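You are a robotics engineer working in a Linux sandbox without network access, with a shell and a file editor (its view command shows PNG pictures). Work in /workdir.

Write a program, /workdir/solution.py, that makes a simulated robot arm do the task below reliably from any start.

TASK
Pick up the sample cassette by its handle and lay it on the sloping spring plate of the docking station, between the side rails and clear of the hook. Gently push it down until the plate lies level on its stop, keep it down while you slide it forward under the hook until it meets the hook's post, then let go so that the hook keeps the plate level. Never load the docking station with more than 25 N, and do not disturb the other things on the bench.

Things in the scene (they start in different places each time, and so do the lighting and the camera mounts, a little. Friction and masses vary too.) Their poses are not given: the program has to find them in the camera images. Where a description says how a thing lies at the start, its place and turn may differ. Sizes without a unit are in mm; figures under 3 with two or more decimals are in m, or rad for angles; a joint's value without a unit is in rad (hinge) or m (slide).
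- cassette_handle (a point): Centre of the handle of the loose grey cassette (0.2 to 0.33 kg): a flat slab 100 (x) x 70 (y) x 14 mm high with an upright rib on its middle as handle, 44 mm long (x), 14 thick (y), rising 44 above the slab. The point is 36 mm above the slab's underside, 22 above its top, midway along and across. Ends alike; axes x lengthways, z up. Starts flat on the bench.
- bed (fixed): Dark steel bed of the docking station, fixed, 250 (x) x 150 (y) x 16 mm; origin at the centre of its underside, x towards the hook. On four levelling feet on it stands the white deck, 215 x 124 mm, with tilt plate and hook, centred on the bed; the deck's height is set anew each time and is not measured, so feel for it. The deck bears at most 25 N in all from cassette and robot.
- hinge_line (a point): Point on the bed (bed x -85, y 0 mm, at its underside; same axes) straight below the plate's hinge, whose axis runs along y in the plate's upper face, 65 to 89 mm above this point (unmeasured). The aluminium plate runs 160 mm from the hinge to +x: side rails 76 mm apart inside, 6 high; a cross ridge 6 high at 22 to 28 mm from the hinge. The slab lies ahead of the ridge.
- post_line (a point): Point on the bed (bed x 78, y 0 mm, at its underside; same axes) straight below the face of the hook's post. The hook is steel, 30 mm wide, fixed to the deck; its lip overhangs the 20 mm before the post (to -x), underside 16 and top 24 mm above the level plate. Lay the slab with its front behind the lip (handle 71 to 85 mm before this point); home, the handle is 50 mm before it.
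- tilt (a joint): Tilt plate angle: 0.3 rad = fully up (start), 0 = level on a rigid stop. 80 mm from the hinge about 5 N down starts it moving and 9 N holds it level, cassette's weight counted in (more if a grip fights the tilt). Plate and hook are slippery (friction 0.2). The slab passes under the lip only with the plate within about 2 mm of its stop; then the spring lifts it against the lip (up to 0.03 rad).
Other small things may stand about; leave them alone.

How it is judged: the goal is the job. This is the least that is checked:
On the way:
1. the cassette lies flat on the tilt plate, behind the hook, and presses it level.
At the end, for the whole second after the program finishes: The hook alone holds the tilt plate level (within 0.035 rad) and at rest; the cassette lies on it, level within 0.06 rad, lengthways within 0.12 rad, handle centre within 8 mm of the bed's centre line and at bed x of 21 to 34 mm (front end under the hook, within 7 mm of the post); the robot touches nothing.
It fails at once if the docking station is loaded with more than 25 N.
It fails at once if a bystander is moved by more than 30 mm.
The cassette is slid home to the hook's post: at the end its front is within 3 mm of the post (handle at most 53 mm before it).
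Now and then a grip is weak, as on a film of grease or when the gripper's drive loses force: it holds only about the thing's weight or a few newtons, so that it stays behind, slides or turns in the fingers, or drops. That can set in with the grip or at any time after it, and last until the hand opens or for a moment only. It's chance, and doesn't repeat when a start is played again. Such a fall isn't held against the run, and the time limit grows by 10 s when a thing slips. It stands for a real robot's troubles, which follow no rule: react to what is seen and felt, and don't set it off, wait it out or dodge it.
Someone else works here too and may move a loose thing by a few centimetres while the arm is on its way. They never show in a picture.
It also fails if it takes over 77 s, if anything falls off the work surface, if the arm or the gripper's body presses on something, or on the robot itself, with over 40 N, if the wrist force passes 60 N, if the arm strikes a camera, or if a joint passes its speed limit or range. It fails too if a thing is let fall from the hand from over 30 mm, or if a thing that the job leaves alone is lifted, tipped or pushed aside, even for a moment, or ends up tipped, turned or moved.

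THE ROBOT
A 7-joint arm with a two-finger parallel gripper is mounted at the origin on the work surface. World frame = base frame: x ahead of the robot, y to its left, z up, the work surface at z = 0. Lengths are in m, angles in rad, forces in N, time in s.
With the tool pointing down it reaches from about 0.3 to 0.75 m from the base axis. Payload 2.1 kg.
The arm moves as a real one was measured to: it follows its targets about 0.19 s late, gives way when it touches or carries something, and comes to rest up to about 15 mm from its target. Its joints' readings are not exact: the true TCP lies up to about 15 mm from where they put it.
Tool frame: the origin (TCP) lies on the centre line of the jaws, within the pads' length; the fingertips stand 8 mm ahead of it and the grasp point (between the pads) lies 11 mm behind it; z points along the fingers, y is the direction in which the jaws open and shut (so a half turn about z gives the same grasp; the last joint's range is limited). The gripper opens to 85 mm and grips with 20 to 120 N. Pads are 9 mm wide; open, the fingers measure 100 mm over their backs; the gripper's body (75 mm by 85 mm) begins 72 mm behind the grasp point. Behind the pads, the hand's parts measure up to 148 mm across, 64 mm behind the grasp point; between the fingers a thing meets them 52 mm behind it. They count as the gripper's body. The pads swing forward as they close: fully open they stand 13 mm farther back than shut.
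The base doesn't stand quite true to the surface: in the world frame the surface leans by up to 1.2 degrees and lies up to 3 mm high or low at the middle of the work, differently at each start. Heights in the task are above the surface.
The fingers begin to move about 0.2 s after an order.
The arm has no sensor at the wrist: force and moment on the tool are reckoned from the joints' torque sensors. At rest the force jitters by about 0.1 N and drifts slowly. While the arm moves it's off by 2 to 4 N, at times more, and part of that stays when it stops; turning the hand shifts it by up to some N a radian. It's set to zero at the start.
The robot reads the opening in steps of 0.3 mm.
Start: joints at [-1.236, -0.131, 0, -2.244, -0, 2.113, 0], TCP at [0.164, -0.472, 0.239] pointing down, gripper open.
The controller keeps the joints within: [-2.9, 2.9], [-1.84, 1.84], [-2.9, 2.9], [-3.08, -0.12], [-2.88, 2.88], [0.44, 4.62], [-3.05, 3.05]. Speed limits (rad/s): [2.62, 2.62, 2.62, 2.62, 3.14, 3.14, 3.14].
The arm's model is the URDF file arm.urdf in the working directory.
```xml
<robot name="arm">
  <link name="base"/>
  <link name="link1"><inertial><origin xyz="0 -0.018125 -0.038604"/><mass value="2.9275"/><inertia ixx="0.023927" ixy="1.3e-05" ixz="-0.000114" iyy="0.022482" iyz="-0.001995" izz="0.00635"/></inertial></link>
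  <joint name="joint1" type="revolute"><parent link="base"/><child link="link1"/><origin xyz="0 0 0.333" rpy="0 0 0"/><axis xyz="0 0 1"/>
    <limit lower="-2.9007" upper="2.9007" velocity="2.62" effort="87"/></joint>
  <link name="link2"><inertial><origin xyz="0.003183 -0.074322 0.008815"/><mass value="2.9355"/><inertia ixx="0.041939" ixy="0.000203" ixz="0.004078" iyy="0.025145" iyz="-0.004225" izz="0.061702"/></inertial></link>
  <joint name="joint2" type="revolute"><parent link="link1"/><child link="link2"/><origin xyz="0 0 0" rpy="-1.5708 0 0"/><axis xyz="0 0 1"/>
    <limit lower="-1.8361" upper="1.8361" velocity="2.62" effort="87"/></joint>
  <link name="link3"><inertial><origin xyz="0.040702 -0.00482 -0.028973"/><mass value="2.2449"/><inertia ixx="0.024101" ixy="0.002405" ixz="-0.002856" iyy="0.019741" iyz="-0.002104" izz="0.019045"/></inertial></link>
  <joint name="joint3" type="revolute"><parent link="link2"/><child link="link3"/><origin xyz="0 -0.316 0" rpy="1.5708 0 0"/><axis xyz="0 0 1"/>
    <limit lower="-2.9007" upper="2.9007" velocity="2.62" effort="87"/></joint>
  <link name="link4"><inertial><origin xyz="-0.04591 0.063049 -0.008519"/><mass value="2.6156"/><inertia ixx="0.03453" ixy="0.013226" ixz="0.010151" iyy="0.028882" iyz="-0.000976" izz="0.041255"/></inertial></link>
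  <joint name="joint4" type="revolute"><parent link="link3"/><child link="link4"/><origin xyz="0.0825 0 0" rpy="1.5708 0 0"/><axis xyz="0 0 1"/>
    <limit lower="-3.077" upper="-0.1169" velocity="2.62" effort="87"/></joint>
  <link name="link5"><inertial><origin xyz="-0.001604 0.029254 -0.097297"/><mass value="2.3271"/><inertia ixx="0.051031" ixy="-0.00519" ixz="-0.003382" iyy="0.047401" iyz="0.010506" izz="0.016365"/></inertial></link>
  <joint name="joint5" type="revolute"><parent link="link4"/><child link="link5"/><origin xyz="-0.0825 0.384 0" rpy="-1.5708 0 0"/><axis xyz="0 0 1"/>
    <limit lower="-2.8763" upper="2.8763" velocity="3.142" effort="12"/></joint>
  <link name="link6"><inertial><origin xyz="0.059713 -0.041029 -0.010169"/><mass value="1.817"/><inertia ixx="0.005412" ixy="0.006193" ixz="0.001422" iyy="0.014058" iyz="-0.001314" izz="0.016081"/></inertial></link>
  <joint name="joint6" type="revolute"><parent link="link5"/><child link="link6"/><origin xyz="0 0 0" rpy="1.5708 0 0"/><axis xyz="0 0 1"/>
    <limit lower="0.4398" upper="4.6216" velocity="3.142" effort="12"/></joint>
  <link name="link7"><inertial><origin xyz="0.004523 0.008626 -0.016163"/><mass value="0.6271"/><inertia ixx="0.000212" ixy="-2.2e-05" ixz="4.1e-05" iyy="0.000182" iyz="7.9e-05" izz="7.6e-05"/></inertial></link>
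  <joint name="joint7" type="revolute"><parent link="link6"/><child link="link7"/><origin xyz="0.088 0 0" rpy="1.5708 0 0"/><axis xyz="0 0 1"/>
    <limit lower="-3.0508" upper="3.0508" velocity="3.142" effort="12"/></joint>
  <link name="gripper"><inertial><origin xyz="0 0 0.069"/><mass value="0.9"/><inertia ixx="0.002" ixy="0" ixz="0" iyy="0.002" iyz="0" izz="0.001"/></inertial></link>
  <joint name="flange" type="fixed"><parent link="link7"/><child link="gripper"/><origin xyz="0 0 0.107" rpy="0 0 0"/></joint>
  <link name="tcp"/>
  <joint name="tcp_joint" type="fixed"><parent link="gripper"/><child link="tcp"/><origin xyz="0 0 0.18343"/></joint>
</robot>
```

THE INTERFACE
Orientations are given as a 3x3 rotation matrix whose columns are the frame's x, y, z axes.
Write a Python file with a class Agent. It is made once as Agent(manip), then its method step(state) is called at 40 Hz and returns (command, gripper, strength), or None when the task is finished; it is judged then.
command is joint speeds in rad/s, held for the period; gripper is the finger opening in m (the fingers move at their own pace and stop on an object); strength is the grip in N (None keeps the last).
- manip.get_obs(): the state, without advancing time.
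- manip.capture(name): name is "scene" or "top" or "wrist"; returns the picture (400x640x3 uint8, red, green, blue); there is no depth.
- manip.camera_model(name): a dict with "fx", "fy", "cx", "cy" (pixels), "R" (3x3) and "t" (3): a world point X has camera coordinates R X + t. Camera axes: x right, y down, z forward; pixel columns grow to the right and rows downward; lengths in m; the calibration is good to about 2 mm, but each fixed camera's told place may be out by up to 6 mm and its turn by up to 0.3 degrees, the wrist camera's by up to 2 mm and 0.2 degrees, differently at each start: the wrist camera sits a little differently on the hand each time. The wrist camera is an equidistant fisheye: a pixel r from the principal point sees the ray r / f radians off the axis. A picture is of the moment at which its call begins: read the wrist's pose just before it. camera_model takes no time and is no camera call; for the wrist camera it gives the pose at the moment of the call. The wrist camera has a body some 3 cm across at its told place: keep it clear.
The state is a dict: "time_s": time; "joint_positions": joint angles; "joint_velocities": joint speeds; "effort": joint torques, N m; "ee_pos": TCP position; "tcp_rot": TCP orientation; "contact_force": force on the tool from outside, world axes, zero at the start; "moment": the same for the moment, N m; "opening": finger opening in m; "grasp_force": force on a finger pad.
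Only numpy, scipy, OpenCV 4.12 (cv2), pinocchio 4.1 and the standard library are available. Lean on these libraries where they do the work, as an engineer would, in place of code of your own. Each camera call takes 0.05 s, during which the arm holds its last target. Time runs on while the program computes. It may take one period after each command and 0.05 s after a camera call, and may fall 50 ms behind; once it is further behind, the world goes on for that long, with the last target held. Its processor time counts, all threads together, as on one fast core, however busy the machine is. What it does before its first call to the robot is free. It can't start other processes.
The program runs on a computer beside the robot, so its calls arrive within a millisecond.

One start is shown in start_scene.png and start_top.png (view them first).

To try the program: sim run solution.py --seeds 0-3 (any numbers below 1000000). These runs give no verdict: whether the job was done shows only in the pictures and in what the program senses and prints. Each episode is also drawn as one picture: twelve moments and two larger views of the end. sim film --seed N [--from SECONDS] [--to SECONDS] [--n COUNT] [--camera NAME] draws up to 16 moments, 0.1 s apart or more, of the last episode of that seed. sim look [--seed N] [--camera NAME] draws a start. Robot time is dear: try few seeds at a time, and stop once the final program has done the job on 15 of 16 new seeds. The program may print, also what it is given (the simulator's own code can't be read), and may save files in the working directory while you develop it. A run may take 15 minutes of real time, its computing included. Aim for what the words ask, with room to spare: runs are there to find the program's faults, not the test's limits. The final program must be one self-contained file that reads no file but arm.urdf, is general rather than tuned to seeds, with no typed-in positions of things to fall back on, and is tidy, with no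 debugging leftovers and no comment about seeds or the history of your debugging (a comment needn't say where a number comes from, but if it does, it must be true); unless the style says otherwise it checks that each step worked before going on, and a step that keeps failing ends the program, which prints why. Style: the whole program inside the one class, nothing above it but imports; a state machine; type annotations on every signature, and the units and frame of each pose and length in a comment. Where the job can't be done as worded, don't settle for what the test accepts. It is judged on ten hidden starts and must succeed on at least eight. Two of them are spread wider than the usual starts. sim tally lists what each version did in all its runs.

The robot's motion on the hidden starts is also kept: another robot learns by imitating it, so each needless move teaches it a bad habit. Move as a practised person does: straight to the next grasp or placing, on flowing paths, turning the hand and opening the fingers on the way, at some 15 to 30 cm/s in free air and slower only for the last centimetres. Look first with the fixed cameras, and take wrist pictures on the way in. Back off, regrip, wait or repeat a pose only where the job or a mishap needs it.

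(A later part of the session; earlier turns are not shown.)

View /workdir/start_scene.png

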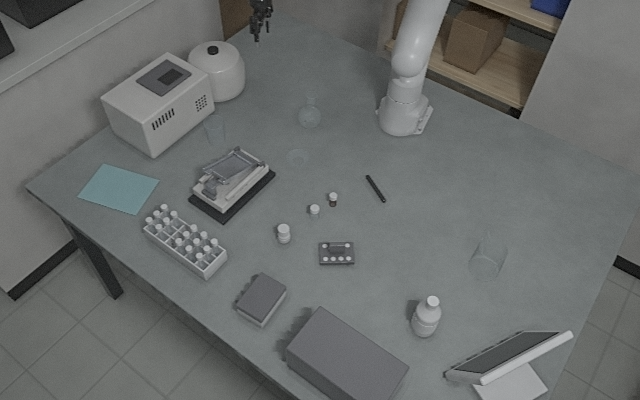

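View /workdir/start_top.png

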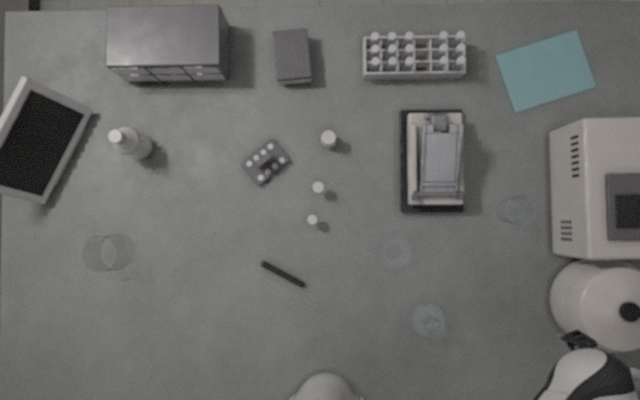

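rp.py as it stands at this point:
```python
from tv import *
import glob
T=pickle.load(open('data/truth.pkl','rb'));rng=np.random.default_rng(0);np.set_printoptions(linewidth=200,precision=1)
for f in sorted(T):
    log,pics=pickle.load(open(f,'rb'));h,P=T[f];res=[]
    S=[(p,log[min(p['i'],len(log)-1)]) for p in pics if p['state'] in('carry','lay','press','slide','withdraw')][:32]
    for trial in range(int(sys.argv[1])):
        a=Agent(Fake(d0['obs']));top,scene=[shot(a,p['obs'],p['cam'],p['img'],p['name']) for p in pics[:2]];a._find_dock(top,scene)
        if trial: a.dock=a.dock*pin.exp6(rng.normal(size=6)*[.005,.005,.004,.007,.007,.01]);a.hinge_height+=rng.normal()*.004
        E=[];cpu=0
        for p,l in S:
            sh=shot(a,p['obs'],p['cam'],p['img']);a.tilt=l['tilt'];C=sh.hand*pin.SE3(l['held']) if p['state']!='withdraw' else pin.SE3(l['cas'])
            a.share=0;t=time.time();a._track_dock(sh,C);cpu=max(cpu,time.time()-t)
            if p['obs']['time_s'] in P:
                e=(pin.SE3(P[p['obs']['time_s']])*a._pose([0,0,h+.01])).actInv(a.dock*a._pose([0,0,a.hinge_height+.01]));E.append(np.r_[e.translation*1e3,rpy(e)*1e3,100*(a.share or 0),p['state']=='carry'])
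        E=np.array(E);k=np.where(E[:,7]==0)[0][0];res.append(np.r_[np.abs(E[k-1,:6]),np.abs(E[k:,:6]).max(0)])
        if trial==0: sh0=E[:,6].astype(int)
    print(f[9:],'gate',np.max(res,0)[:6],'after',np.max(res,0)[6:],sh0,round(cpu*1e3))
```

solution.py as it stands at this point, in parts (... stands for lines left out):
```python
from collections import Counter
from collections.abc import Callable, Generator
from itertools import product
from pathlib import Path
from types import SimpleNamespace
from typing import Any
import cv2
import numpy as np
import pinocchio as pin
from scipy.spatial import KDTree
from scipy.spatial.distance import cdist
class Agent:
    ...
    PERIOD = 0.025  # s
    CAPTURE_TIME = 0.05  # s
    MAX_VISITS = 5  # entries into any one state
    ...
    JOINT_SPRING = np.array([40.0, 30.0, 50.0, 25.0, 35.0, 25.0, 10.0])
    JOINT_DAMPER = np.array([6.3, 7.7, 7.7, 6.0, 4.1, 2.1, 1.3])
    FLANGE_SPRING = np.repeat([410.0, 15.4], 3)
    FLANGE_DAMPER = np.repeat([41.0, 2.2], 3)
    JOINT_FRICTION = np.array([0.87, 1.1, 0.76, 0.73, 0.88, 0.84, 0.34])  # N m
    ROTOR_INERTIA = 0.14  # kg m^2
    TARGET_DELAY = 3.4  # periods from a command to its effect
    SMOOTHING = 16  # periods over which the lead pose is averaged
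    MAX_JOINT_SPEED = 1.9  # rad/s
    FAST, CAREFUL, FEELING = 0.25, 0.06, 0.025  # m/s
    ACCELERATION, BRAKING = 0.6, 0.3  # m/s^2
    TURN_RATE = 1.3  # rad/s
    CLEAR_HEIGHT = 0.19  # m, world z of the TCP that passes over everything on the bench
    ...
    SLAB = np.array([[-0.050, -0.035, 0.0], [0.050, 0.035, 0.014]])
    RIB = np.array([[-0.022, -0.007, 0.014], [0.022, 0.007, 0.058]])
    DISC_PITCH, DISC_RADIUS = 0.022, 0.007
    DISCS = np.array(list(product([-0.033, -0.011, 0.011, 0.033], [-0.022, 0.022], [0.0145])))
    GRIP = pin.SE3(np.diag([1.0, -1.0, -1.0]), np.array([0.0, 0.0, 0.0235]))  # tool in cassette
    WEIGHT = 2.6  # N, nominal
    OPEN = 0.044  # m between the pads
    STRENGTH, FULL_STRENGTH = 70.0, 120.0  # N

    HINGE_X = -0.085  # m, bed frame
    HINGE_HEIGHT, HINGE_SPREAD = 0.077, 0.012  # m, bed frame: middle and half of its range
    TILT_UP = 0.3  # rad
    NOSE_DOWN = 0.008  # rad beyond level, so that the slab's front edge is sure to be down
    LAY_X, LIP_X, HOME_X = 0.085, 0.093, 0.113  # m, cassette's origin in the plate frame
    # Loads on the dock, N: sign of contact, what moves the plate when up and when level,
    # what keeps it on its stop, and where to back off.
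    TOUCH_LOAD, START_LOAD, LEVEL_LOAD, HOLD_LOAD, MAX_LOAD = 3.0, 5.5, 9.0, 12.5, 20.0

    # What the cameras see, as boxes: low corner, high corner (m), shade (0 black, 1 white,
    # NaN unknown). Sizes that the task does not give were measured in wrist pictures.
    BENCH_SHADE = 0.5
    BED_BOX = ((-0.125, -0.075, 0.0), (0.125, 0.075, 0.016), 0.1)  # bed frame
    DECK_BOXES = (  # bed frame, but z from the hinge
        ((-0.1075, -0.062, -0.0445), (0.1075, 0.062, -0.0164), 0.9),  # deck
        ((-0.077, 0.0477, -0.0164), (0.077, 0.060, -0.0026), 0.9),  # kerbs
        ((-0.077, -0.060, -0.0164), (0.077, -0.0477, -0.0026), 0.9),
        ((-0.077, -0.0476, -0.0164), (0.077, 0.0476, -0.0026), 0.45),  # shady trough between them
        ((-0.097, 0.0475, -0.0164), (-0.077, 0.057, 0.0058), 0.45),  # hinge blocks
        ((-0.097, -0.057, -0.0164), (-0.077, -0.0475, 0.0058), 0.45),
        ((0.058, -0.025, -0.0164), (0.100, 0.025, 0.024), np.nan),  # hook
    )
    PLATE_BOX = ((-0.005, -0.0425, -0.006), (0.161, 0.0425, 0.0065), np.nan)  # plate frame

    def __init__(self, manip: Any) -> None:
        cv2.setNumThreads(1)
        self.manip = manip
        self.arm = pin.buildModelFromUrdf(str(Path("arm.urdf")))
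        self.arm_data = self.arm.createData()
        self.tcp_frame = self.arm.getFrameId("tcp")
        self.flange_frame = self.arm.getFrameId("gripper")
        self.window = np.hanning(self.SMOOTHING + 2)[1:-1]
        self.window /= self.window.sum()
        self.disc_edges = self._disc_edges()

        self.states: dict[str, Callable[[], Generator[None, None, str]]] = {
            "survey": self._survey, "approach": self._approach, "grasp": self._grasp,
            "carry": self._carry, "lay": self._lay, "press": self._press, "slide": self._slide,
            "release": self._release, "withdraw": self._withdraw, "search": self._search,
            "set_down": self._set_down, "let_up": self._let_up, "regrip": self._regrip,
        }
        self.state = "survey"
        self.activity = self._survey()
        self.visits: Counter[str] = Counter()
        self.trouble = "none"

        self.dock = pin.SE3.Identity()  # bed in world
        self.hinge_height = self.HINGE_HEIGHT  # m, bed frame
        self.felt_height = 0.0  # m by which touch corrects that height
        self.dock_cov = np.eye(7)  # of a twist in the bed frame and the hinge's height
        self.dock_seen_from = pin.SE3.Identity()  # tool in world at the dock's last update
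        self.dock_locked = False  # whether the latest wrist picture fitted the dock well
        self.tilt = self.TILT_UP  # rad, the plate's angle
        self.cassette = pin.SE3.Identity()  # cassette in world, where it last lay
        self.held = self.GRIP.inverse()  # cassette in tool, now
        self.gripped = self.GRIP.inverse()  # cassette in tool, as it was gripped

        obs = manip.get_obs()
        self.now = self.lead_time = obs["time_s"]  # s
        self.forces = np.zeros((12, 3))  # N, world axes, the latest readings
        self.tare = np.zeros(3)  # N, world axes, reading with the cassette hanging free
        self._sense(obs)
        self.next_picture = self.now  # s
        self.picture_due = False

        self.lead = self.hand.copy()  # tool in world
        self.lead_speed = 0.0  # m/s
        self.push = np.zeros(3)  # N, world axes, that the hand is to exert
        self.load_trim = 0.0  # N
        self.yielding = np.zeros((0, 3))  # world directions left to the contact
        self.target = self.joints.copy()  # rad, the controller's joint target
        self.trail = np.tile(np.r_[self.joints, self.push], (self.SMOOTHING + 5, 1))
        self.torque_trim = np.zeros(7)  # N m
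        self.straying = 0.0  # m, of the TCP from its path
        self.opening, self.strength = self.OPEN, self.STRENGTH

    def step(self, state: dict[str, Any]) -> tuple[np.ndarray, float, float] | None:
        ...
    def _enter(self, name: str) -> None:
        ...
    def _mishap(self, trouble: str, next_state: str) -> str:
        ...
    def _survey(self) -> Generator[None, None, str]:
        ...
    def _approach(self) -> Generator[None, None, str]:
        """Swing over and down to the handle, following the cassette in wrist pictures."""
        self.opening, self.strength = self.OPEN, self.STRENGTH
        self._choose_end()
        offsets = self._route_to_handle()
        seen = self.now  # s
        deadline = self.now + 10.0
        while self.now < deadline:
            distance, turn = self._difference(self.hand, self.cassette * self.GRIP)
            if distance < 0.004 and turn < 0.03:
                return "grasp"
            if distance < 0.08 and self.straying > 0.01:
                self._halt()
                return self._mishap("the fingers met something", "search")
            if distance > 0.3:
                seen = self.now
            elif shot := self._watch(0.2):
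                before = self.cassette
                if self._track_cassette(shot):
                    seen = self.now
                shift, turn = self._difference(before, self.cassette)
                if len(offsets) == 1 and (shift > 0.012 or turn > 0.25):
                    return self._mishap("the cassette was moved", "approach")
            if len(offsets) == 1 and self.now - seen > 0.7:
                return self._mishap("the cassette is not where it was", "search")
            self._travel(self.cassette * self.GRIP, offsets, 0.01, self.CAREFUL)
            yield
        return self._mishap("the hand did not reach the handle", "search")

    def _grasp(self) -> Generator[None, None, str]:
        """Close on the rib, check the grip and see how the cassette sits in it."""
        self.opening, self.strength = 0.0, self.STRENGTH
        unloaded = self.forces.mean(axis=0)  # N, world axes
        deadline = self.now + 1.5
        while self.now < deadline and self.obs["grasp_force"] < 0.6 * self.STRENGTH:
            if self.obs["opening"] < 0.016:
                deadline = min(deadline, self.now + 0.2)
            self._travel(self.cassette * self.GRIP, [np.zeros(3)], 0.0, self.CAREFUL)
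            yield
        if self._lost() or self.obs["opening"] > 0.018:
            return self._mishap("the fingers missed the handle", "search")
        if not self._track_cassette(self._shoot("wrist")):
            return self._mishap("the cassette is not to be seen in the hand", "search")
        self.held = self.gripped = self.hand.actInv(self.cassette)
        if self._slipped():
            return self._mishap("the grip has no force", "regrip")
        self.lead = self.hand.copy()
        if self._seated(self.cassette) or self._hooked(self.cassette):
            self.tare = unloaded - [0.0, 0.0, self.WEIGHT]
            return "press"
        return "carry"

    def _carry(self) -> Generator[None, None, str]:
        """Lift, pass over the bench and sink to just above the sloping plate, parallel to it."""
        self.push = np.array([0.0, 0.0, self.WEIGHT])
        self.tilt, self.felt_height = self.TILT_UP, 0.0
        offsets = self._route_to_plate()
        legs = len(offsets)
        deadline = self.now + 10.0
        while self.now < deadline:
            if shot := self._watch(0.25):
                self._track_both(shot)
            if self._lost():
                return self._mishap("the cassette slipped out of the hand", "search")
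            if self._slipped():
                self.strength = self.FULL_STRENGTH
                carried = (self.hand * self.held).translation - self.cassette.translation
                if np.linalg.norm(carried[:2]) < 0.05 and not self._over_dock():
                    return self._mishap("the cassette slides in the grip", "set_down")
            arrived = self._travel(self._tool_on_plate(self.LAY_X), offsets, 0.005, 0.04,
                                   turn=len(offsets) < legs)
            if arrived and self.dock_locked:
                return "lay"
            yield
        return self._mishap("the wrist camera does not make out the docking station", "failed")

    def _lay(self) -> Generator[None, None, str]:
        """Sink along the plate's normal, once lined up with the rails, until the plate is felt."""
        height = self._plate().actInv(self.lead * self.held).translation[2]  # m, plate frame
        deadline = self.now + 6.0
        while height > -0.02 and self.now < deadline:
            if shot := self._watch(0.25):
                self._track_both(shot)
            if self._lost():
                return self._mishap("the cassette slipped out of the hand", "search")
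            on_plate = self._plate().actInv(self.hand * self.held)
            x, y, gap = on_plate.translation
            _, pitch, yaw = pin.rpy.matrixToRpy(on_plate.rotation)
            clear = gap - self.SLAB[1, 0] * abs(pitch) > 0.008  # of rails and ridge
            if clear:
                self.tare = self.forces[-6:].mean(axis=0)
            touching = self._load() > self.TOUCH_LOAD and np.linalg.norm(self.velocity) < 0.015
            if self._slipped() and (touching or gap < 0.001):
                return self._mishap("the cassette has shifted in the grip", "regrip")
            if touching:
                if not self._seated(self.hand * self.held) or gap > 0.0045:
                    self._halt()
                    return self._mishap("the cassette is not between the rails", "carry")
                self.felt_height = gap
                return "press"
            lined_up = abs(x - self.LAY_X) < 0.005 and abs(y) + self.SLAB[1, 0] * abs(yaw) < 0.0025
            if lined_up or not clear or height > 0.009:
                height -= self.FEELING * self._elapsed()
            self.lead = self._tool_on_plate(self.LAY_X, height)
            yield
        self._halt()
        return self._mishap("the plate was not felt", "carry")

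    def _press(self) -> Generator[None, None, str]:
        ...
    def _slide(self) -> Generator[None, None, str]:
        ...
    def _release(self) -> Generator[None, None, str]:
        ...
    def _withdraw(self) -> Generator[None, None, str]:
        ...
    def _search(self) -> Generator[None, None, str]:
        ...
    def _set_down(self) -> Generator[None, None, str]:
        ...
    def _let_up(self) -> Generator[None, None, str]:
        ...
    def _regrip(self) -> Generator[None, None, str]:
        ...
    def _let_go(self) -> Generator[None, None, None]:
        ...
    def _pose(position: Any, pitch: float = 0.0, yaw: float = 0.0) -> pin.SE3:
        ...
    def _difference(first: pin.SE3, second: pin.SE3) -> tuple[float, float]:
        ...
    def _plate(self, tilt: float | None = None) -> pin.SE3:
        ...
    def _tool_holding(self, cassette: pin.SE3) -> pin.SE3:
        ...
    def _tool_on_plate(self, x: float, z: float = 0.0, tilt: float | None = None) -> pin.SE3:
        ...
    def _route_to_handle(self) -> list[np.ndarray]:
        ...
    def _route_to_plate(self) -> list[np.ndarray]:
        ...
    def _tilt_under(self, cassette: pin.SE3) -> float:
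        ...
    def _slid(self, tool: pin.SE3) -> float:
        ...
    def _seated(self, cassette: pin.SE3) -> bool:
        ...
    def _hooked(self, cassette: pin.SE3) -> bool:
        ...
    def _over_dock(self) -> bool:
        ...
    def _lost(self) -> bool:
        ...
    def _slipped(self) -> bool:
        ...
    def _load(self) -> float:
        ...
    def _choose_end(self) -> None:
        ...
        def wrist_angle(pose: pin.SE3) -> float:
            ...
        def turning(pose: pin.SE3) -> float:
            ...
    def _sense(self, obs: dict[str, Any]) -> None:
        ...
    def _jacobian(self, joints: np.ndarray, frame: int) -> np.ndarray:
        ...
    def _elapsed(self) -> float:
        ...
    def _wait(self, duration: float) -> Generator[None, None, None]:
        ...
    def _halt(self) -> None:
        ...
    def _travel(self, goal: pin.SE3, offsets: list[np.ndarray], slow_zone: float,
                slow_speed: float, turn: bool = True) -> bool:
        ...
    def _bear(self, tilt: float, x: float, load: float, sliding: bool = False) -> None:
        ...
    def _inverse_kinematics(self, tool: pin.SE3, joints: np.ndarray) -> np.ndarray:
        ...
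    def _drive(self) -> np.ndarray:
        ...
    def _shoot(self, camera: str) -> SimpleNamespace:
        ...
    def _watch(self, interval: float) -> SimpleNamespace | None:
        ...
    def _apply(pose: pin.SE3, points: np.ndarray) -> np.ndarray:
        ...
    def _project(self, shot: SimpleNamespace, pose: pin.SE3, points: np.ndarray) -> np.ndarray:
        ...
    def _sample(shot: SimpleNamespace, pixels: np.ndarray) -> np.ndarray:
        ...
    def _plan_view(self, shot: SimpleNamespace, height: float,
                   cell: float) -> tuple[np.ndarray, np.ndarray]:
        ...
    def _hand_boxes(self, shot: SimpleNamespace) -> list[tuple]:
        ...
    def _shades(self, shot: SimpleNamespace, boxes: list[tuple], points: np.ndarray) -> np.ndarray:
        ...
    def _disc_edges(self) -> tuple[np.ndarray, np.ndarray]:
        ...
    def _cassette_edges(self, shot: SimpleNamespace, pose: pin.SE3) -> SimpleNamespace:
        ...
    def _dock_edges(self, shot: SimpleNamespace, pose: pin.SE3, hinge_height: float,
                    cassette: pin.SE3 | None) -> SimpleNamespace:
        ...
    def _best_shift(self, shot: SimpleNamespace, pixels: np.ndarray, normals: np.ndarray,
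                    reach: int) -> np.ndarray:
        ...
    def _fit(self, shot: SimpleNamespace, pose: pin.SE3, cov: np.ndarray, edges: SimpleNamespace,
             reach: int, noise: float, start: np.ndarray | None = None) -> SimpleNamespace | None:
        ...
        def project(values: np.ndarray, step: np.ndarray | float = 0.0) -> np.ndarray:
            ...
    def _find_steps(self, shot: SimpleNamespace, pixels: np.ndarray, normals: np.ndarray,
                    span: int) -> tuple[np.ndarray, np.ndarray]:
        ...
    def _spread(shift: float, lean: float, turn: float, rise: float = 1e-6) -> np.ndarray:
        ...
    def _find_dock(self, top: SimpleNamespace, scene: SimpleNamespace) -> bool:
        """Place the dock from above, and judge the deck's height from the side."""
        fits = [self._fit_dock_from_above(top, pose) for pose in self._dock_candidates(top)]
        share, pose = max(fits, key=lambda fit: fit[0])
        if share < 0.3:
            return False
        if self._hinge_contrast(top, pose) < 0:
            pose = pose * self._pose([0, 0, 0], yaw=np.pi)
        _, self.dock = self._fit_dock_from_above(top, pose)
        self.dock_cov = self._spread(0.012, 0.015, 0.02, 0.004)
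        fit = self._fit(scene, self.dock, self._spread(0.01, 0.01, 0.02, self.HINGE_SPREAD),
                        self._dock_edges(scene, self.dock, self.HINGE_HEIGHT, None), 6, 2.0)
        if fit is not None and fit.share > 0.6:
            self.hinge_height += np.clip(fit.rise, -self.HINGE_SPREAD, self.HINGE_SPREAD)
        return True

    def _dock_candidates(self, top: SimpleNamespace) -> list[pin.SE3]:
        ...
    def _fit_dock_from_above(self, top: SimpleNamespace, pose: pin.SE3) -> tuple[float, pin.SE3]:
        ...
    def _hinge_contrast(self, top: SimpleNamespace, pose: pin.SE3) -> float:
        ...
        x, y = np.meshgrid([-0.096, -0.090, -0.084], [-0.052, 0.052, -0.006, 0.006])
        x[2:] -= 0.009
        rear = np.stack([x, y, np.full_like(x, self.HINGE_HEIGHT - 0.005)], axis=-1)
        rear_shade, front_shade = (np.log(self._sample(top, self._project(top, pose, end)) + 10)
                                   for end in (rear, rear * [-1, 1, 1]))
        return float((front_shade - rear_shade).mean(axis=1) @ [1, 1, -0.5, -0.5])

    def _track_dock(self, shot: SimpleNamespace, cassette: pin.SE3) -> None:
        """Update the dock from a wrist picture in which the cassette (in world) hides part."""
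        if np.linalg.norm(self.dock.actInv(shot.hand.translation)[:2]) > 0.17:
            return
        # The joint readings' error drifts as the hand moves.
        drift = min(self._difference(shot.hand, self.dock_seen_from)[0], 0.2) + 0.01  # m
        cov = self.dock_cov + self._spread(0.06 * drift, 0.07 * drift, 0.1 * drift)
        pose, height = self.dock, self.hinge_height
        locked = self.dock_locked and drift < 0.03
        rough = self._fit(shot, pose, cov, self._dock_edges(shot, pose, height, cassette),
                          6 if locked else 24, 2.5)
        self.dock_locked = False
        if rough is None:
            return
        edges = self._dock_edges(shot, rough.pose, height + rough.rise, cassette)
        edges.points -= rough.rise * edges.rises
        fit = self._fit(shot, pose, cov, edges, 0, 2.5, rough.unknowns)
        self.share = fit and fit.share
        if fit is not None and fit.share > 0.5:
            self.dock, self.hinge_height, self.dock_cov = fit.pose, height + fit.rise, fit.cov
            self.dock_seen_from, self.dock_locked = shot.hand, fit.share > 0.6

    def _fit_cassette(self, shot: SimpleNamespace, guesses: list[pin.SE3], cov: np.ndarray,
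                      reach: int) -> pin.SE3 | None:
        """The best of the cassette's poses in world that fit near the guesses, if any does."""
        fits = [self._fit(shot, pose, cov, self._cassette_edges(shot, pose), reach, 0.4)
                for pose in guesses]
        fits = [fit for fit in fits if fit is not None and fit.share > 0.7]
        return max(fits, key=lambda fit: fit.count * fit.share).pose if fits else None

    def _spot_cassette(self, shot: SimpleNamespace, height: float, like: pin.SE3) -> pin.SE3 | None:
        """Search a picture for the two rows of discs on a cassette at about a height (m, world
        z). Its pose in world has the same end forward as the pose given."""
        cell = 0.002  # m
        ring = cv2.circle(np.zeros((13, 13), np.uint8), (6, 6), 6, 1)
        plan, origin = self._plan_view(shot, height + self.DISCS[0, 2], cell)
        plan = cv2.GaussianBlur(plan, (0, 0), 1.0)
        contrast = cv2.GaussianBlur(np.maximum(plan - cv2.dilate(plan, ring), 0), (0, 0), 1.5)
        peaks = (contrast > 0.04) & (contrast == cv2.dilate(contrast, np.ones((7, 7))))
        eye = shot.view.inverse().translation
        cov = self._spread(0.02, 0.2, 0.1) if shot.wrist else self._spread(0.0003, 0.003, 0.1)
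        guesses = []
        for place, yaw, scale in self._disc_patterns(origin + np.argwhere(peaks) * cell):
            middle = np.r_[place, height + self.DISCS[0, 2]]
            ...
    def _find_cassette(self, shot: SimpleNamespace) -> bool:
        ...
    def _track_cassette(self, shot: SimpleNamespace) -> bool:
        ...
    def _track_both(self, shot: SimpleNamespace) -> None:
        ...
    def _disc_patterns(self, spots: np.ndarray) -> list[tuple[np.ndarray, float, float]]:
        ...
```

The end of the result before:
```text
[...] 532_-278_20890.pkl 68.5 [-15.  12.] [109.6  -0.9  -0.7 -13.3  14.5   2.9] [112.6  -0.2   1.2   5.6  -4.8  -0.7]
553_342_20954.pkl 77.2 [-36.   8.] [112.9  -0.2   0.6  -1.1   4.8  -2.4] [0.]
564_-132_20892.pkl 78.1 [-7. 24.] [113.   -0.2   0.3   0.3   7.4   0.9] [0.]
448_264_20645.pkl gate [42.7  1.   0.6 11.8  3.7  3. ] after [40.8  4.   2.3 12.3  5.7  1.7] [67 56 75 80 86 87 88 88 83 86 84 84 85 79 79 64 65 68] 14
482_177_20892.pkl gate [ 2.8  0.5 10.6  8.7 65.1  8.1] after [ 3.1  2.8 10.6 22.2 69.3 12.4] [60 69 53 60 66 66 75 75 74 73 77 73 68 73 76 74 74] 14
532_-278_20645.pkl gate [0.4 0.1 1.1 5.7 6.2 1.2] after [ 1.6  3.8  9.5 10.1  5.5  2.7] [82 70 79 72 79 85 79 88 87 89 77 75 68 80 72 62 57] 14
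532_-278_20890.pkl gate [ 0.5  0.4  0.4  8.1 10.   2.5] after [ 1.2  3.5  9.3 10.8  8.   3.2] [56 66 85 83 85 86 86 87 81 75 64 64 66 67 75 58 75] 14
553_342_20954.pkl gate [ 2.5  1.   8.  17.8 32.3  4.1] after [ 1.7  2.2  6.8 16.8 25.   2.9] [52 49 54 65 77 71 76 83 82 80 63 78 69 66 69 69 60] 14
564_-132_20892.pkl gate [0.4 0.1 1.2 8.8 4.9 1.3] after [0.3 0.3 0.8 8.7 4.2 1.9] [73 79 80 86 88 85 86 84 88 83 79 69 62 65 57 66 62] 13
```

```bash
cd /workdir; python3 - <<'E'
s=open('solution.py').read()
def rep(a,b):
    global s
    assert s.count(a)==1,(s.count(a),a); s=s.replace(a,b)
def between(a,b,new):
    global s
    i=s.index(a);j=s.index(b,i);s=s[:i]+new+s[j:]
between("    DECK_BOXES = (","    PLATE_BOX",'''    DECK_BOXES = (  # bed frame, but z from the hinge
        ((-0.1075, -0.062, -0.045), (0.1075, 0.062, -0.017), 0.9),  # deck
        ((-0.077, 0.049, -0.017), (0.077, 0.0594, -0.001), 0.9),  # kerbs
        ((-0.077, -0.0594, -0.017), (0.077, -0.049, -0.001), 0.9),
        ((-0.077, -0.049, -0.017), (0.077, 0.049, -0.00101), 0.45),  # shady trough between them
        ((-0.097, 0.0475, -0.017), (-0.077, 0.0573, 0.005), 0.45),  # hinge blocks
        ((-0.097, -0.0573, -0.017), (-0.077, -0.0475, 0.005), 0.45),
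        ((0.058, -0.025, -0.017), (0.100, 0.025, 0.024), np.nan),  # hook
    )
''')
rep("((-0.077, -0.049, -0.017), (0.077, 0.049, -0.00101), 0.45)","((-0.077, -0.0489, -0.017), (0.077, 0.0489, -0.001), 0.45)")
between("    def _track_dock","    def _fit_cassette",'''    def _track_dock(self, shot: SimpleNamespace, cassette: pin.SE3) -> None:
        """Update the dock from a wrist picture in which the cassette (in world) hides part.

        A view from aside only steers the hand; one from straight above is also remembered.
        """
        aside = np.linalg.norm(self.dock.actInv(shot.hand.translation)[:2])  # m
        if aside > 0.17:
            return
        known = self.dock_known
        cov = known.cov + self._spread(0.0015, 0.002, 0.002)  # the joint readings' error drifts
        fits = []
        starts = [(self.dock, self.hinge_height, 6)]  # bed in world, m, pixels
        if not self.dock_locked:
            starts.append((known.pose, known.height, 24))
        for pose, height, reach in starts:
            edges = self._dock_edges(shot, pose, known.height, cassette)
            start = np.r_[pin.log6(known.pose.actInv(pose)).vector, height - known.height]
            fits.append(self._fit(shot, known.pose, cov, edges, reach, 2.5, start))
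        rough = max(filter(None, fits), key=lambda fit: fit.count * fit.share, default=None)
        fit = rough and self._fit(shot, known.pose, cov,
                                  self._dock_edges(shot, rough.pose, known.height, cassette),
                                  0, 2.5, rough.unknowns)
        self.share = fit and fit.share
        seen = fit is not None and fit.share > 0.5
        self.dock_locked = seen and aside < 0.05
        if seen:
            self.dock, self.hinge_height = fit.pose, known.height + fit.rise
        if self.dock_locked:
            known.pose, known.height, known.cov = self.dock, self.hinge_height, fit.cov

    def _level_dock(self) -> None:
        """Until it is seen closely, take the dock to stand on the plane the cassette lies on."""
        if self.cassette.translation[2] < 0.03 and self.cassette.rotation[2, 2] > np.cos(0.07):
            lean = pin.Quaternion.FromTwoVectors(self.dock.rotation[:, 2],
                                                 self.cassette.rotation[:, 2]).matrix()
            place = np.r_[self.dock.translation[:2], self.cassette.translation[2]]
            self.dock = self.dock_known.pose = pin.SE3(lean @ self.dock.rotation, place)

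''')
rep("        self.dock_seen_from = pin.SE3.Identity()  # tool in world at the dock's last update\n","")
rep("        self.dock_cov = np.eye(7)  # of a twist in the bed frame and the hinge's height\n","        self.dock_known = SimpleNamespace()  # the same two as last known for sure, with their cov\n")
rep("        self.dock_cov = self._spread(0.012, 0.015, 0.02, 0.004)\n","")
rep("""self.HINGE_SPREAD, self.HINGE_SPREAD)
        return True""","""self.HINGE_SPREAD, self.HINGE_SPREAD)
        self.dock_known = SimpleNamespace(pose=self.dock, height=self.hinge_height,
                                          cov=self._spread(0.012, 0.02, 0.02, 0.004))
        return True""")
rep("""        self.lead = self.hand.copy()
        if self._seated""","""        self.lead = self.hand.copy()
        if not self.visits["carry"]:
            self._level_dock()
        if self._seated""")
open('solution.py','w').write(s)
s=open('rp.py').read()
s=s.replace("        if trial: a.dock=","        a.cassette=[pin.SE3(l['cas']) for l in log if l['state']=='carry'][0];a._level_dock()\n        if trial: a.dock=").replace("        E=[];cpu=0","        a.dock_known.pose,a.dock_known.height=a.dock,a.hinge_height\n        E=[];cpu=0")
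open('rp.py','w').write(s)
E
python3 rp.py 10
```

```text
448_264_20645.pkl gate [ 0.3  0.2  0.4 10.3  4.9  1.6] after [ 0.3  0.3  0.4 10.9  5.8  1. ] [ 0 63 79 88 85 88 91 93 85 92 88 93 92 87 87 90 81 83] 20
482_177_20892.pkl gate [ 1.4  0.7  3.5 22.4 30.3  3.6] after [ 1.2  0.6  2.3 22.5 22.1  2.2] [58 64 69 69 77 78 83 82 83 82 78 80 77 80 80 86 75] 21
532_-278_20645.pkl gate [0.1 0.3 0.5 7.  2.5 2. ] after [1.1 2.5 7.3 8.5 7.  3.4] [79 67 82 87 88 87 86 92 92 95 89 88 81 89 88 90 91] 20
532_-278_20890.pkl gate [ 0.5  1.7  2.6 20.6  8.1  3.7] after [ 0.9  2.4  7.3 17.6  8.4  2.4] [61 66 79 90 93 85 95 88 90 86 89 90 87 92 90 95 92] 21
553_342_20954.pkl gate [ 1.2  0.9  2.4 16.4 18.   3.4] after [ 1.1  2.5  6.7 15.6 11.   1.8] [54 52 46 81 91 78 86 88 87 84 76 89 83 83 84 82 87] 21
564_-132_20892.pkl gate [ 0.4  0.3  0.6 12.5  4.6  1.4] after [0.3 0.3 0.3 9.7 3.8 1.9] [76 78 81 91 93 93 93 89 90 87 84 84 85 84 77 81 85] 20
```

```bash
cd /workdir; sed -i 's/        if trial==0: sh0=/        if len(sys.argv)>2 and sys.argv[2] in f: print(E.T.round(1)[:7])\n&/' rp.py; python3 rp.py 2 553 | grep -v pkl;  python3 rp.py 2 20890 | grep -v pkl
```

```text
[[ 0.8  0.7  1.1  0.3  0.1  0.3  0.2  0.2  0.2  0.2  0.1  0.1  0.1  0.2  1.   0.2  0.1]
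 [ 0.5  0.3 -1.4  0.2  0.1  0.  -0.   0.   0.   0.   0.   0.   0.  -0.   2.4  0.   0. ]
 [-0.7 -4.1 -4.5 -0.4  0.  -0.2 -0.1 -0.1 -0.2 -0.1 -0.  -0.1 -0.2 -0.1  6.6 -0.1 -0.1]
 [-8.6 -3.2 -2.7 -7.2 -4.9 -2.9 -1.7 -0.1  0.8  0.5  0.8  1.   1.3  1.6  0.3 -0.2 -1.2]
 [12.4 13.  14.6  4.   2.   2.5  1.3  2.5  2.   2.4  1.7  2.7  3.5  4.   0.4  3.9  3. ]
 [ 0.5 -0.5 -0.7 -0.2 -0.2 -0.8  0.1  0.7  0.8  1.1  0.6  0.7  1.   0.9  0.8 -0.3  0.1]
 [54.  52.7 46.7 81.3 91.5 78.8 86.2 88.9 88.  84.1 76.4 89.3 83.9 83.  84.8 82.5 87.9]]
[[-14.8 -15.3   0.8   0.7   0.4   0.4   0.3   0.2   0.2   0.3   0.1   0.1   0.2   0.2   1.    0.2   0.1]
 [ 13.7  13.2   1.    0.3   0.2   0.1   0.1   0.1   0.1   0.1   0.1   0.1   0.    0.    2.4   0.    0.1]
 [ -0.7  -4.5  -2.1  -0.1  -0.   -0.3  -0.2  -0.3  -0.2  -0.3  -0.1  -0.1  -0.2  -0.2   6.6  -0.1  -0.1]
 [-11.2 -11.4 -11.8  -9.2  -7.8  -5.3  -3.5  -2.2  -1.1  -0.9  -0.3   0.2   0.7   1.   -0.2  -0.6  -1.6]
 [  5.4   8.1  10.6   9.5   6.4   5.2   3.2   4.    3.3   3.4   2.5   3.4   4.1   4.5   0.9   4.5   3.6]
 [  1.8  -0.9   2.    1.8   0.8  -0.    0.5   1.1   1.2   1.4   0.7   0.8   1.    0.9   0.8  -0.4   0.1]
 [ 47.1  45.9  51.2  73.1  85.8  87.2  83.5  88.1  85.3  82.9  77.3  88.4  83.9  81.2  83.9  82.5  89.7]]
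[[-0.1 -0.1  0.2  0.  -0.  -0.2 -0.2 -0.2 -0.1 -0.1  0.   0.5  0.8  0.8  0.9  0.1 -0.1]
 [ 0.2 -0.8 -1.  -0.3 -0.2  0.  -0.   0.   0.  -0.  -0.   2.2  2.3  2.4  2.3 -0.1 -0. ]
 [ 2.1 -0.3 -1.  -0.3  0.1  0.7  0.8  0.7  0.9  0.5  0.7  6.9  6.8  7.1  7.2 -0.1 -0. ]
 [16.9 13.1 15.8  8.   5.9  6.6  7.1  5.3  6.   5.2  6.2  1.4  0.6 -1.   1.5  2.5  2.4]
 [-0.3 -1.4  0.6 -1.4 -1.5 -3.8 -3.3 -3.  -2.7 -1.6 -0.1 -4.7 -2.9 -3.7 -4.7  2.2 -0.2]
 [-2.2 -2.6  1.1  0.6 -0.4  2.   1.2  1.9  2.3  2.3  0.9  0.9  2.3  1.8  1.9  0.5  2.1]
 [61.7 67.  79.2 90.6 93.6 85.1 95.8 88.  90.5 86.7 89.1 90.9 87.5 92.7 90.8 95.9 92.3]]
[[ 0.  -0.1  0.5  0.2  0.1 -0.1 -0.1 -0.1 -0.1 -0.1  0.1  0.5  0.7  0.8  0.8  0.  -0.1]
 [-0.5 -1.1 -1.8 -0.4 -0.3  0.  -0.2 -0.  -0.  -0.1 -0.   2.2  2.3  2.3  2.2 -0.1 -0.1]
 [ 1.1 -0.4 -2.7 -1.1 -0.3  0.5  0.5  0.4  0.7  0.3  0.6  6.8  6.8  7.1  7.2 -0.  -0.1]
 [17.  16.9 24.6  9.8  5.8  7.7  8.4  6.7  7.6  6.1  7.3  2.7  2.1  0.5  3.   3.5  4.1]
 [-0.9 -0.7  4.8  1.8  0.6 -2.4 -2.  -1.9 -1.6 -1.3 -0.  -5.1 -3.6 -4.7 -6.   0.5 -2.1]
 [-5.2 -4.5  0.5  0.1 -0.7  1.8  1.   1.8  2.2  2.4  0.9  0.8  2.2  1.6  1.9  0.8  2. ]
 [58.9 62.3 82.1 87.1 93.2 86.5 89.1 91.4 86.1 80.9 87.1 90.  86.6 90.7 91.8 95.3 88.3]]
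```

```bash
cd /workdir; python3 - <<'E'
s=open('solution.py').read()
def rep(a,b):
    global s
    assert s.count(a)==1,(s.count(a),a); s=s.replace(a,b)
rep('''        self._halt()
        self.push = np.zeros(3)
        yield from self._wait(0.15)
''','''        self._halt()
        self.lead = self.lead * self._pose([0.0, 0.0, -0.002])  # fingertips off the slab
        self.push, self.yielding = np.zeros(3), np.zeros((0, 3))
        yield from self._wait(0.2)
''')
rep('''self.now < deadline:
            yield
        self.yielding = np.zeros((0, 3))
''','''self.now < deadline:
            yield
''')
rep('''            touching = self._load() > self.TOUCH_LOAD and np.linalg.norm(self.velocity) < 0.015
''','''            stopped = np.linalg.norm(self.velocity) < 0.015
            touching = self._load() > (self.TOUCH_LOAD if stopped else self.START_LOAD + 1.0)
''')
rep('''            lined_up = abs(x - self.LAY_X) < 0.005 and abs(y) + self.SLAB[1, 0] * abs(yaw) < 0.0025
''','''            lined_up = (self.dock_locked and abs(x - self.LAY_X) < 0.005
                        and abs(y) + self.SLAB[1, 0] * abs(yaw) < 0.0025)
''')
rep("NOSE_DOWN = 0.008","NOSE_DOWN = 0.012")
open('solution.py','w').write(s)
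E
cat > run.sh <<'E'
#!/bin/bash
sim run ${2:-dev.py} --seeds $1 > /tmp/last.txt 2>&1; cat /tmp/last.txt >> data/all.txt
grep -v -E "printed:|drawn, picture|\] (approach|grasp|withdraw|done) " /tmp/last.txt | sed 's/(forces smoothed.*limit)//' | cut -c1-200
E
chmod +x run.sh; ./run.sh 3-10
```

```text
seed 3: ran (14.16 s, 0.13 s of it while the program computed)
  peaks : {'wrist_N': 15.6, 'joint_speed': 0.38}; upsets: ['cassette was moved 25 mm at 1.6 s']
    log 482_177_21234
    [3.74] carry [ 197.8 -475.8  -93.5] [    0.      0.  -1399.4] load -1.8 h 76.8 felt 0.0 held [-0.9  1.2 23.3] [-5.   4.2 -2.1]
    [6.84] lay [70.3 -3.6 57.3] [   4.3 -295.2    0.6] load -2.0 h 74.8 felt 0.0 held [-0.6  1.  22.9] [ 0.8  6.4 -2.1]
    [7.87] press [82.4 -0.3 25.5] [   1.9 -301.1   -1.3] load 4.8 h 75.0 felt 0.9 held [-0.7  1.  22.9] [ 2.1  8.1 -2.8]
    [9.64] slide [85.2  0.5 -0.4] [-1.9  5.5 -4.7] load 12.7 h 76.0 felt 0.9 held [-0.9  0.9 23. ] [ 2.9 14.7 -3.4]
    [11.27] release [113.2  -0.4  -0.4] [-2.9  6.5 -3.7] load 15.0 h 77.4 felt 0.9 held [-0.4  0.8 22.8] [ 5.  -0.7 -1.5]
    12.8 s: done, the cassette is home and the hook holds the plate
    final [113.4  -0.2   1.3] [  3.3 -10.1  -4.8]
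seed 4: ran (15.35 s, 0.12 s of it while the program computed)
  peaks : {'wrist_N': 14.85, 'joint_speed': 0.34}
    log 564_-132_21234
    [5.14] carry [-79.1 396.4 -75.8] [   0.     0.  -595.8] load 0.4 h 77.5 felt 0.0 held [-1.9  1.6 25. ] [-1.8  6.6  0.4]
    [7.97] lay [71.5 -1.4 57.8] [   9.7 -291.9  -10.4] load -4.0 h 77.9 felt 0.0 held [-2.   1.2 24.7] [ 1.8  4.2 -0.2]
    [9.02] press [80.4  0.7 24.9] [   1.6 -298.6    0.5] load 4.6 h 77.6 felt 0.2 held [-4.   1.2 27.2] [-1.1 31.6  0.6]
    [10.82] slide [84.2  0.6  0.4] [1.  9.1 0.7] load 13.6 h 77.8 felt 0.2 held [-4.1  1.3 27.3] [-5.2 34.6 -0.4]
    [12.47] release [112.8   0.8   0.9] [ 2.7 17.2  1.6] load 14.3 h 78.0 felt 0.2 held [-3.7  1.4 27.4] [-4.9 22.2 -1.5]
    14.0 s: done, the cassette is home and the hook holds the plate
    final [112.9   0.5   2.3] [-7.8 -9.6 -1.2]
seed 5: ran (14.32 s, 0.14 s of it while the program computed)
  peaks : {'wrist_N': 14.33, 'joint_speed': 0.31}
    log 389_286_21236
    [3.88] carry [ 339.8 -429.1  -78.2] [    0.      0.  -1986.6] load 0.4 h 71.8 felt 0.0 held [-0.7  1.2 24.3] [-3.4  2.3 -1.6]
    [6.96] lay [71.  -0.5 58.4] [  -9.2 -293.7    3.4] load -1.8 h 71.9 felt 0.0 held [-0.9  0.8 23.9] [-6.1  4.9 -2.1]
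    [8.01] press [82.5  0.1 25.5] [   1.  -303.3   -2.2] load 4.7 h 71.0 felt 0.3 held [-0.9  0.8 23.9] [-6.4  4.5 -2.6]
    [9.83] slide [84.1 -0.1  0.2] [-4.2 10.  -2.3] load 16.0 h 71.1 felt 0.3 held [-1.   0.7 23.9] [-4.7  5.3  0.2]
    [11.43] release [112.9   0.7   0.6] [-2.  11.9 -0.7] load 14.6 h 71.4 felt 0.3 held [-0.6  0.8 23.9] [-6.3 -4.3 -6.7]
    13.0 s: done, the cassette is home and the hook holds the plate
    final [113.    0.5   1.5] [-6.4 -8.3  0.9]
seed 6: ran (15.15 s, 0.12 s of it while the program computed)
  peaks : {'wrist_N': 13.77, 'joint_speed': 0.26}
    log 567_-206_21236
    [5.00] carry [ 81.6 402.3 -86.3] [  0.    0.  -98.1] load 2.2 h 85.2 felt 0.0 held [-0.9  0.9 24.4] [1.7 1.6 0.4]
    [7.83] lay [71. -2. 54.] [   2.5 -299.5   -4.6] load -1.7 h 86.1 felt 0.0 held [-0.6  0.4 24. ] [ 5.8 -4.7  1.5]
    [8.88] press [81.2  0.1 25.1] [   1.9 -300.2    1.9] load 3.8 h 86.4 felt 0.2 held [-0.6  0.4 23.9] [ 8.5 -4.9  2.2]
    [10.68] slide [85.   0.5  0.2] [6.5 4.9 0.2] load 13.1 h 86.8 felt 0.2 held [-0.7  0.2 23.9] [12.2 -4.4  2.3]
    [12.28] release [112.6   0.5   1.1] [ 3.4 24.7 -2.9] load 14.1 h 86.9 felt 0.2 held [-0.5  0.2 24.1] [12.4 -5.9  4.6]
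    13.8 s: done, the cassette is home and the hook holds the plate
    final [112.7   0.5   1.6] [  4.3 -11.8  -8.7]
seed 7: ran (13.5 s, 0.12 s of it while the program computed)
  peaks : {'wrist_N': 15.28, 'joint_speed': 0.38}
    log 612_185_21268
    [3.54] carry [   5.6 -356.9  -68. ] [ -0.   0. 490.] load 1.9 h 73.1 felt 0.0 held [ 0.1  1.6 24.8] [-4.3 -1.7  1.2]
    [6.12] lay [69.8  0.1 54. ] [  -6.7 -295.     3.2] load -0.8 h 73.1 felt 0.0 held [ 0.   1.7 24.6] [-2.   6.7  1.4]
    [7.22] press [81.9  0.5 25.4] [  -0.3 -301.2    0.7] load 4.1 h 72.6 felt 1.3 held [ 0.   1.7 24.5] [-1.7  5.3  1.7]
    [9.02] slide [84.6 -0.1 -0.6] [-3.4  5.8 -3.5] load 10.3 h 72.7 felt 1.3 held [ 0.1  1.9 24.6] [-4.4  0.6 -1.4]
    [10.62] release [113.4   0.2   0.4] [-5.4 15.2  0.3] load 13.7 h 73.0 felt 1.3 held [ 0.6  1.9 24.6] [ -5.9 -11.1  -4.7]
    12.1 s: done, the cassette is home and the hook holds the plate
    final [113.5   0.1   1.3] [-8.5 -4.7 -1.3]
seed 8: ran (14.4 s, 0.12 s of it while the program computed)
  peaks : {'wrist_N': 15.67, 'joint_speed': 0.5}; upsets: ['cassette was moved 16 mm at 3.1 s']
    log 556_-138_21269
    3.4 s: the cassette was moved -> approach
    [4.72] carry [140.3 266.6 -75.6] [   0.     0.  -661.2] load 2.4 h 75.1 felt 0.0 held [-1.5  2.8 24.4] [-1.9  3.8 -4.2]
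    [7.05] lay [70.6 -3.7 56.4] [   7.2 -296.7   -5.6] load -4.3 h 74.0 felt 0.0 held [-1.5  1.8 23.7] [ 6.5 14.4 -2.3]
    [8.10] press [81.6  0.2 25.3] [   4.3 -304.2    1.6] load 5.6 h 72.8 felt 0.6 held [-1.5  1.9 23.6] [ 6.5 15.3 -2.2]
    [9.90] slide [84.6  2.3 -0.5] [9.2 9.6 3.1] load 12.0 h 72.5 felt 0.6 held [-1.6  1.9 23.7] [ 6.8 13.8 -4.1]
    [11.53] release [112.9   0.9   0.5] [ 3.2 11.6  1.6] load 13.2 h 72.3 felt 0.6 held [-1.   1.8 23.6] [ 6.6 -5.3 -0.8]
    13.1 s: done, the cassette is home and the hook holds the plate
    final [112.8   0.8   1.9] [ 3.9 -9.5 -4.1]
seed 9: ran (13.9 s, 0.12 s of it while the program computed)
  peaks : {'wrist_N': 15.82, 'joint_speed': 0.28}; upsets: ['cassette was moved 22 mm at 2.2 s']
    log 565_225_21269
    [3.75] carry [  37.3 -449.4  -78.7] [ -0.    0.  295.9] load -0.5 h 68.6 felt 0.0 held [ 0.6 -0.  23.9] [2.6 4.5 5. ]
    [6.60] lay [71.  -1.2 57. ] [  -1.2 -292.3    5.2] load -2.1 h 67.6 felt 0.0 held [ 0.6  0.1 23.4] [7.7 6.6 5.9]
    [7.62] press [81.5 -0.6 25.3] [  -3.  -301.8   -1.2] load 4.4 h 67.3 felt 1.0 held [ 0.6  0.2 23.4] [5.2 5.7 5.8]
    [9.43] slide [85.4 -0.6 -0.6] [-1.4  5.9 -2.8] load 12.5 h 67.1 felt 1.0 held [ 0.6 -0.1 23.5] [10.9  6.1  6.7]
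    [11.03] release [112.7   0.2   0.5] [-6.1 17.5 -4.6] load 14.7 h 67.0 felt 1.0 held [ 1.1 -0.2 23.4] [ 13.3 -10.3   9. ]
    12.6 s: done, the cassette is home and the hook holds the plate
    final [112.8   0.5   0.8] [  1.  -11.6  -9.9]
seed 10: ran (14.45 s, 0.12 s of it while the program computed)
  peaks : {'wrist_N': 15.44, 'joint_speed': 0.25}
    log 624_-100_21270
    [4.83] carry [-52.4 251.1 -75.7] [   0.     0.  -226.6] load 2.0 h 74.9 felt 0.0 held [-1.7  3.  25.1] [-4.1  1.4 -4.3]
    [7.15] lay [72.2 -2.2 55.4] [   5.4 -295.4   -6.3] load -3.1 h 75.8 felt 0.0 held [-1.4  2.5 24.8] [-3.9 -2.3 -4.5]
    [8.20] press [81. -0. 25.] [   4.3 -300.3    0.6] load 3.7 h 74.7 felt -0.4 held [-1.4  2.5 24.6] [-1.2 -3.8 -4.3]
    [10.00] slide [85.3  0.   0.9] [ 0.1  4.5 -0.4] load 11.3 h 74.4 felt -0.4 held [-1.5  2.3 24.6] [ 3.8 -3.6 -3.2]
    [11.57] release [112.6   0.6   2.1] [-0.8 22.  -1.1] load 14.8 h 74.3 felt -0.4 held [-1.2  2.2 24.8] [  3.4 -10.2  -1.5]
    13.1 s: done, the cassette is home and the hook holds the plate
    final [112.8   0.4   3.6] [ -1.7 -14.6  -6.5]
8 run
```

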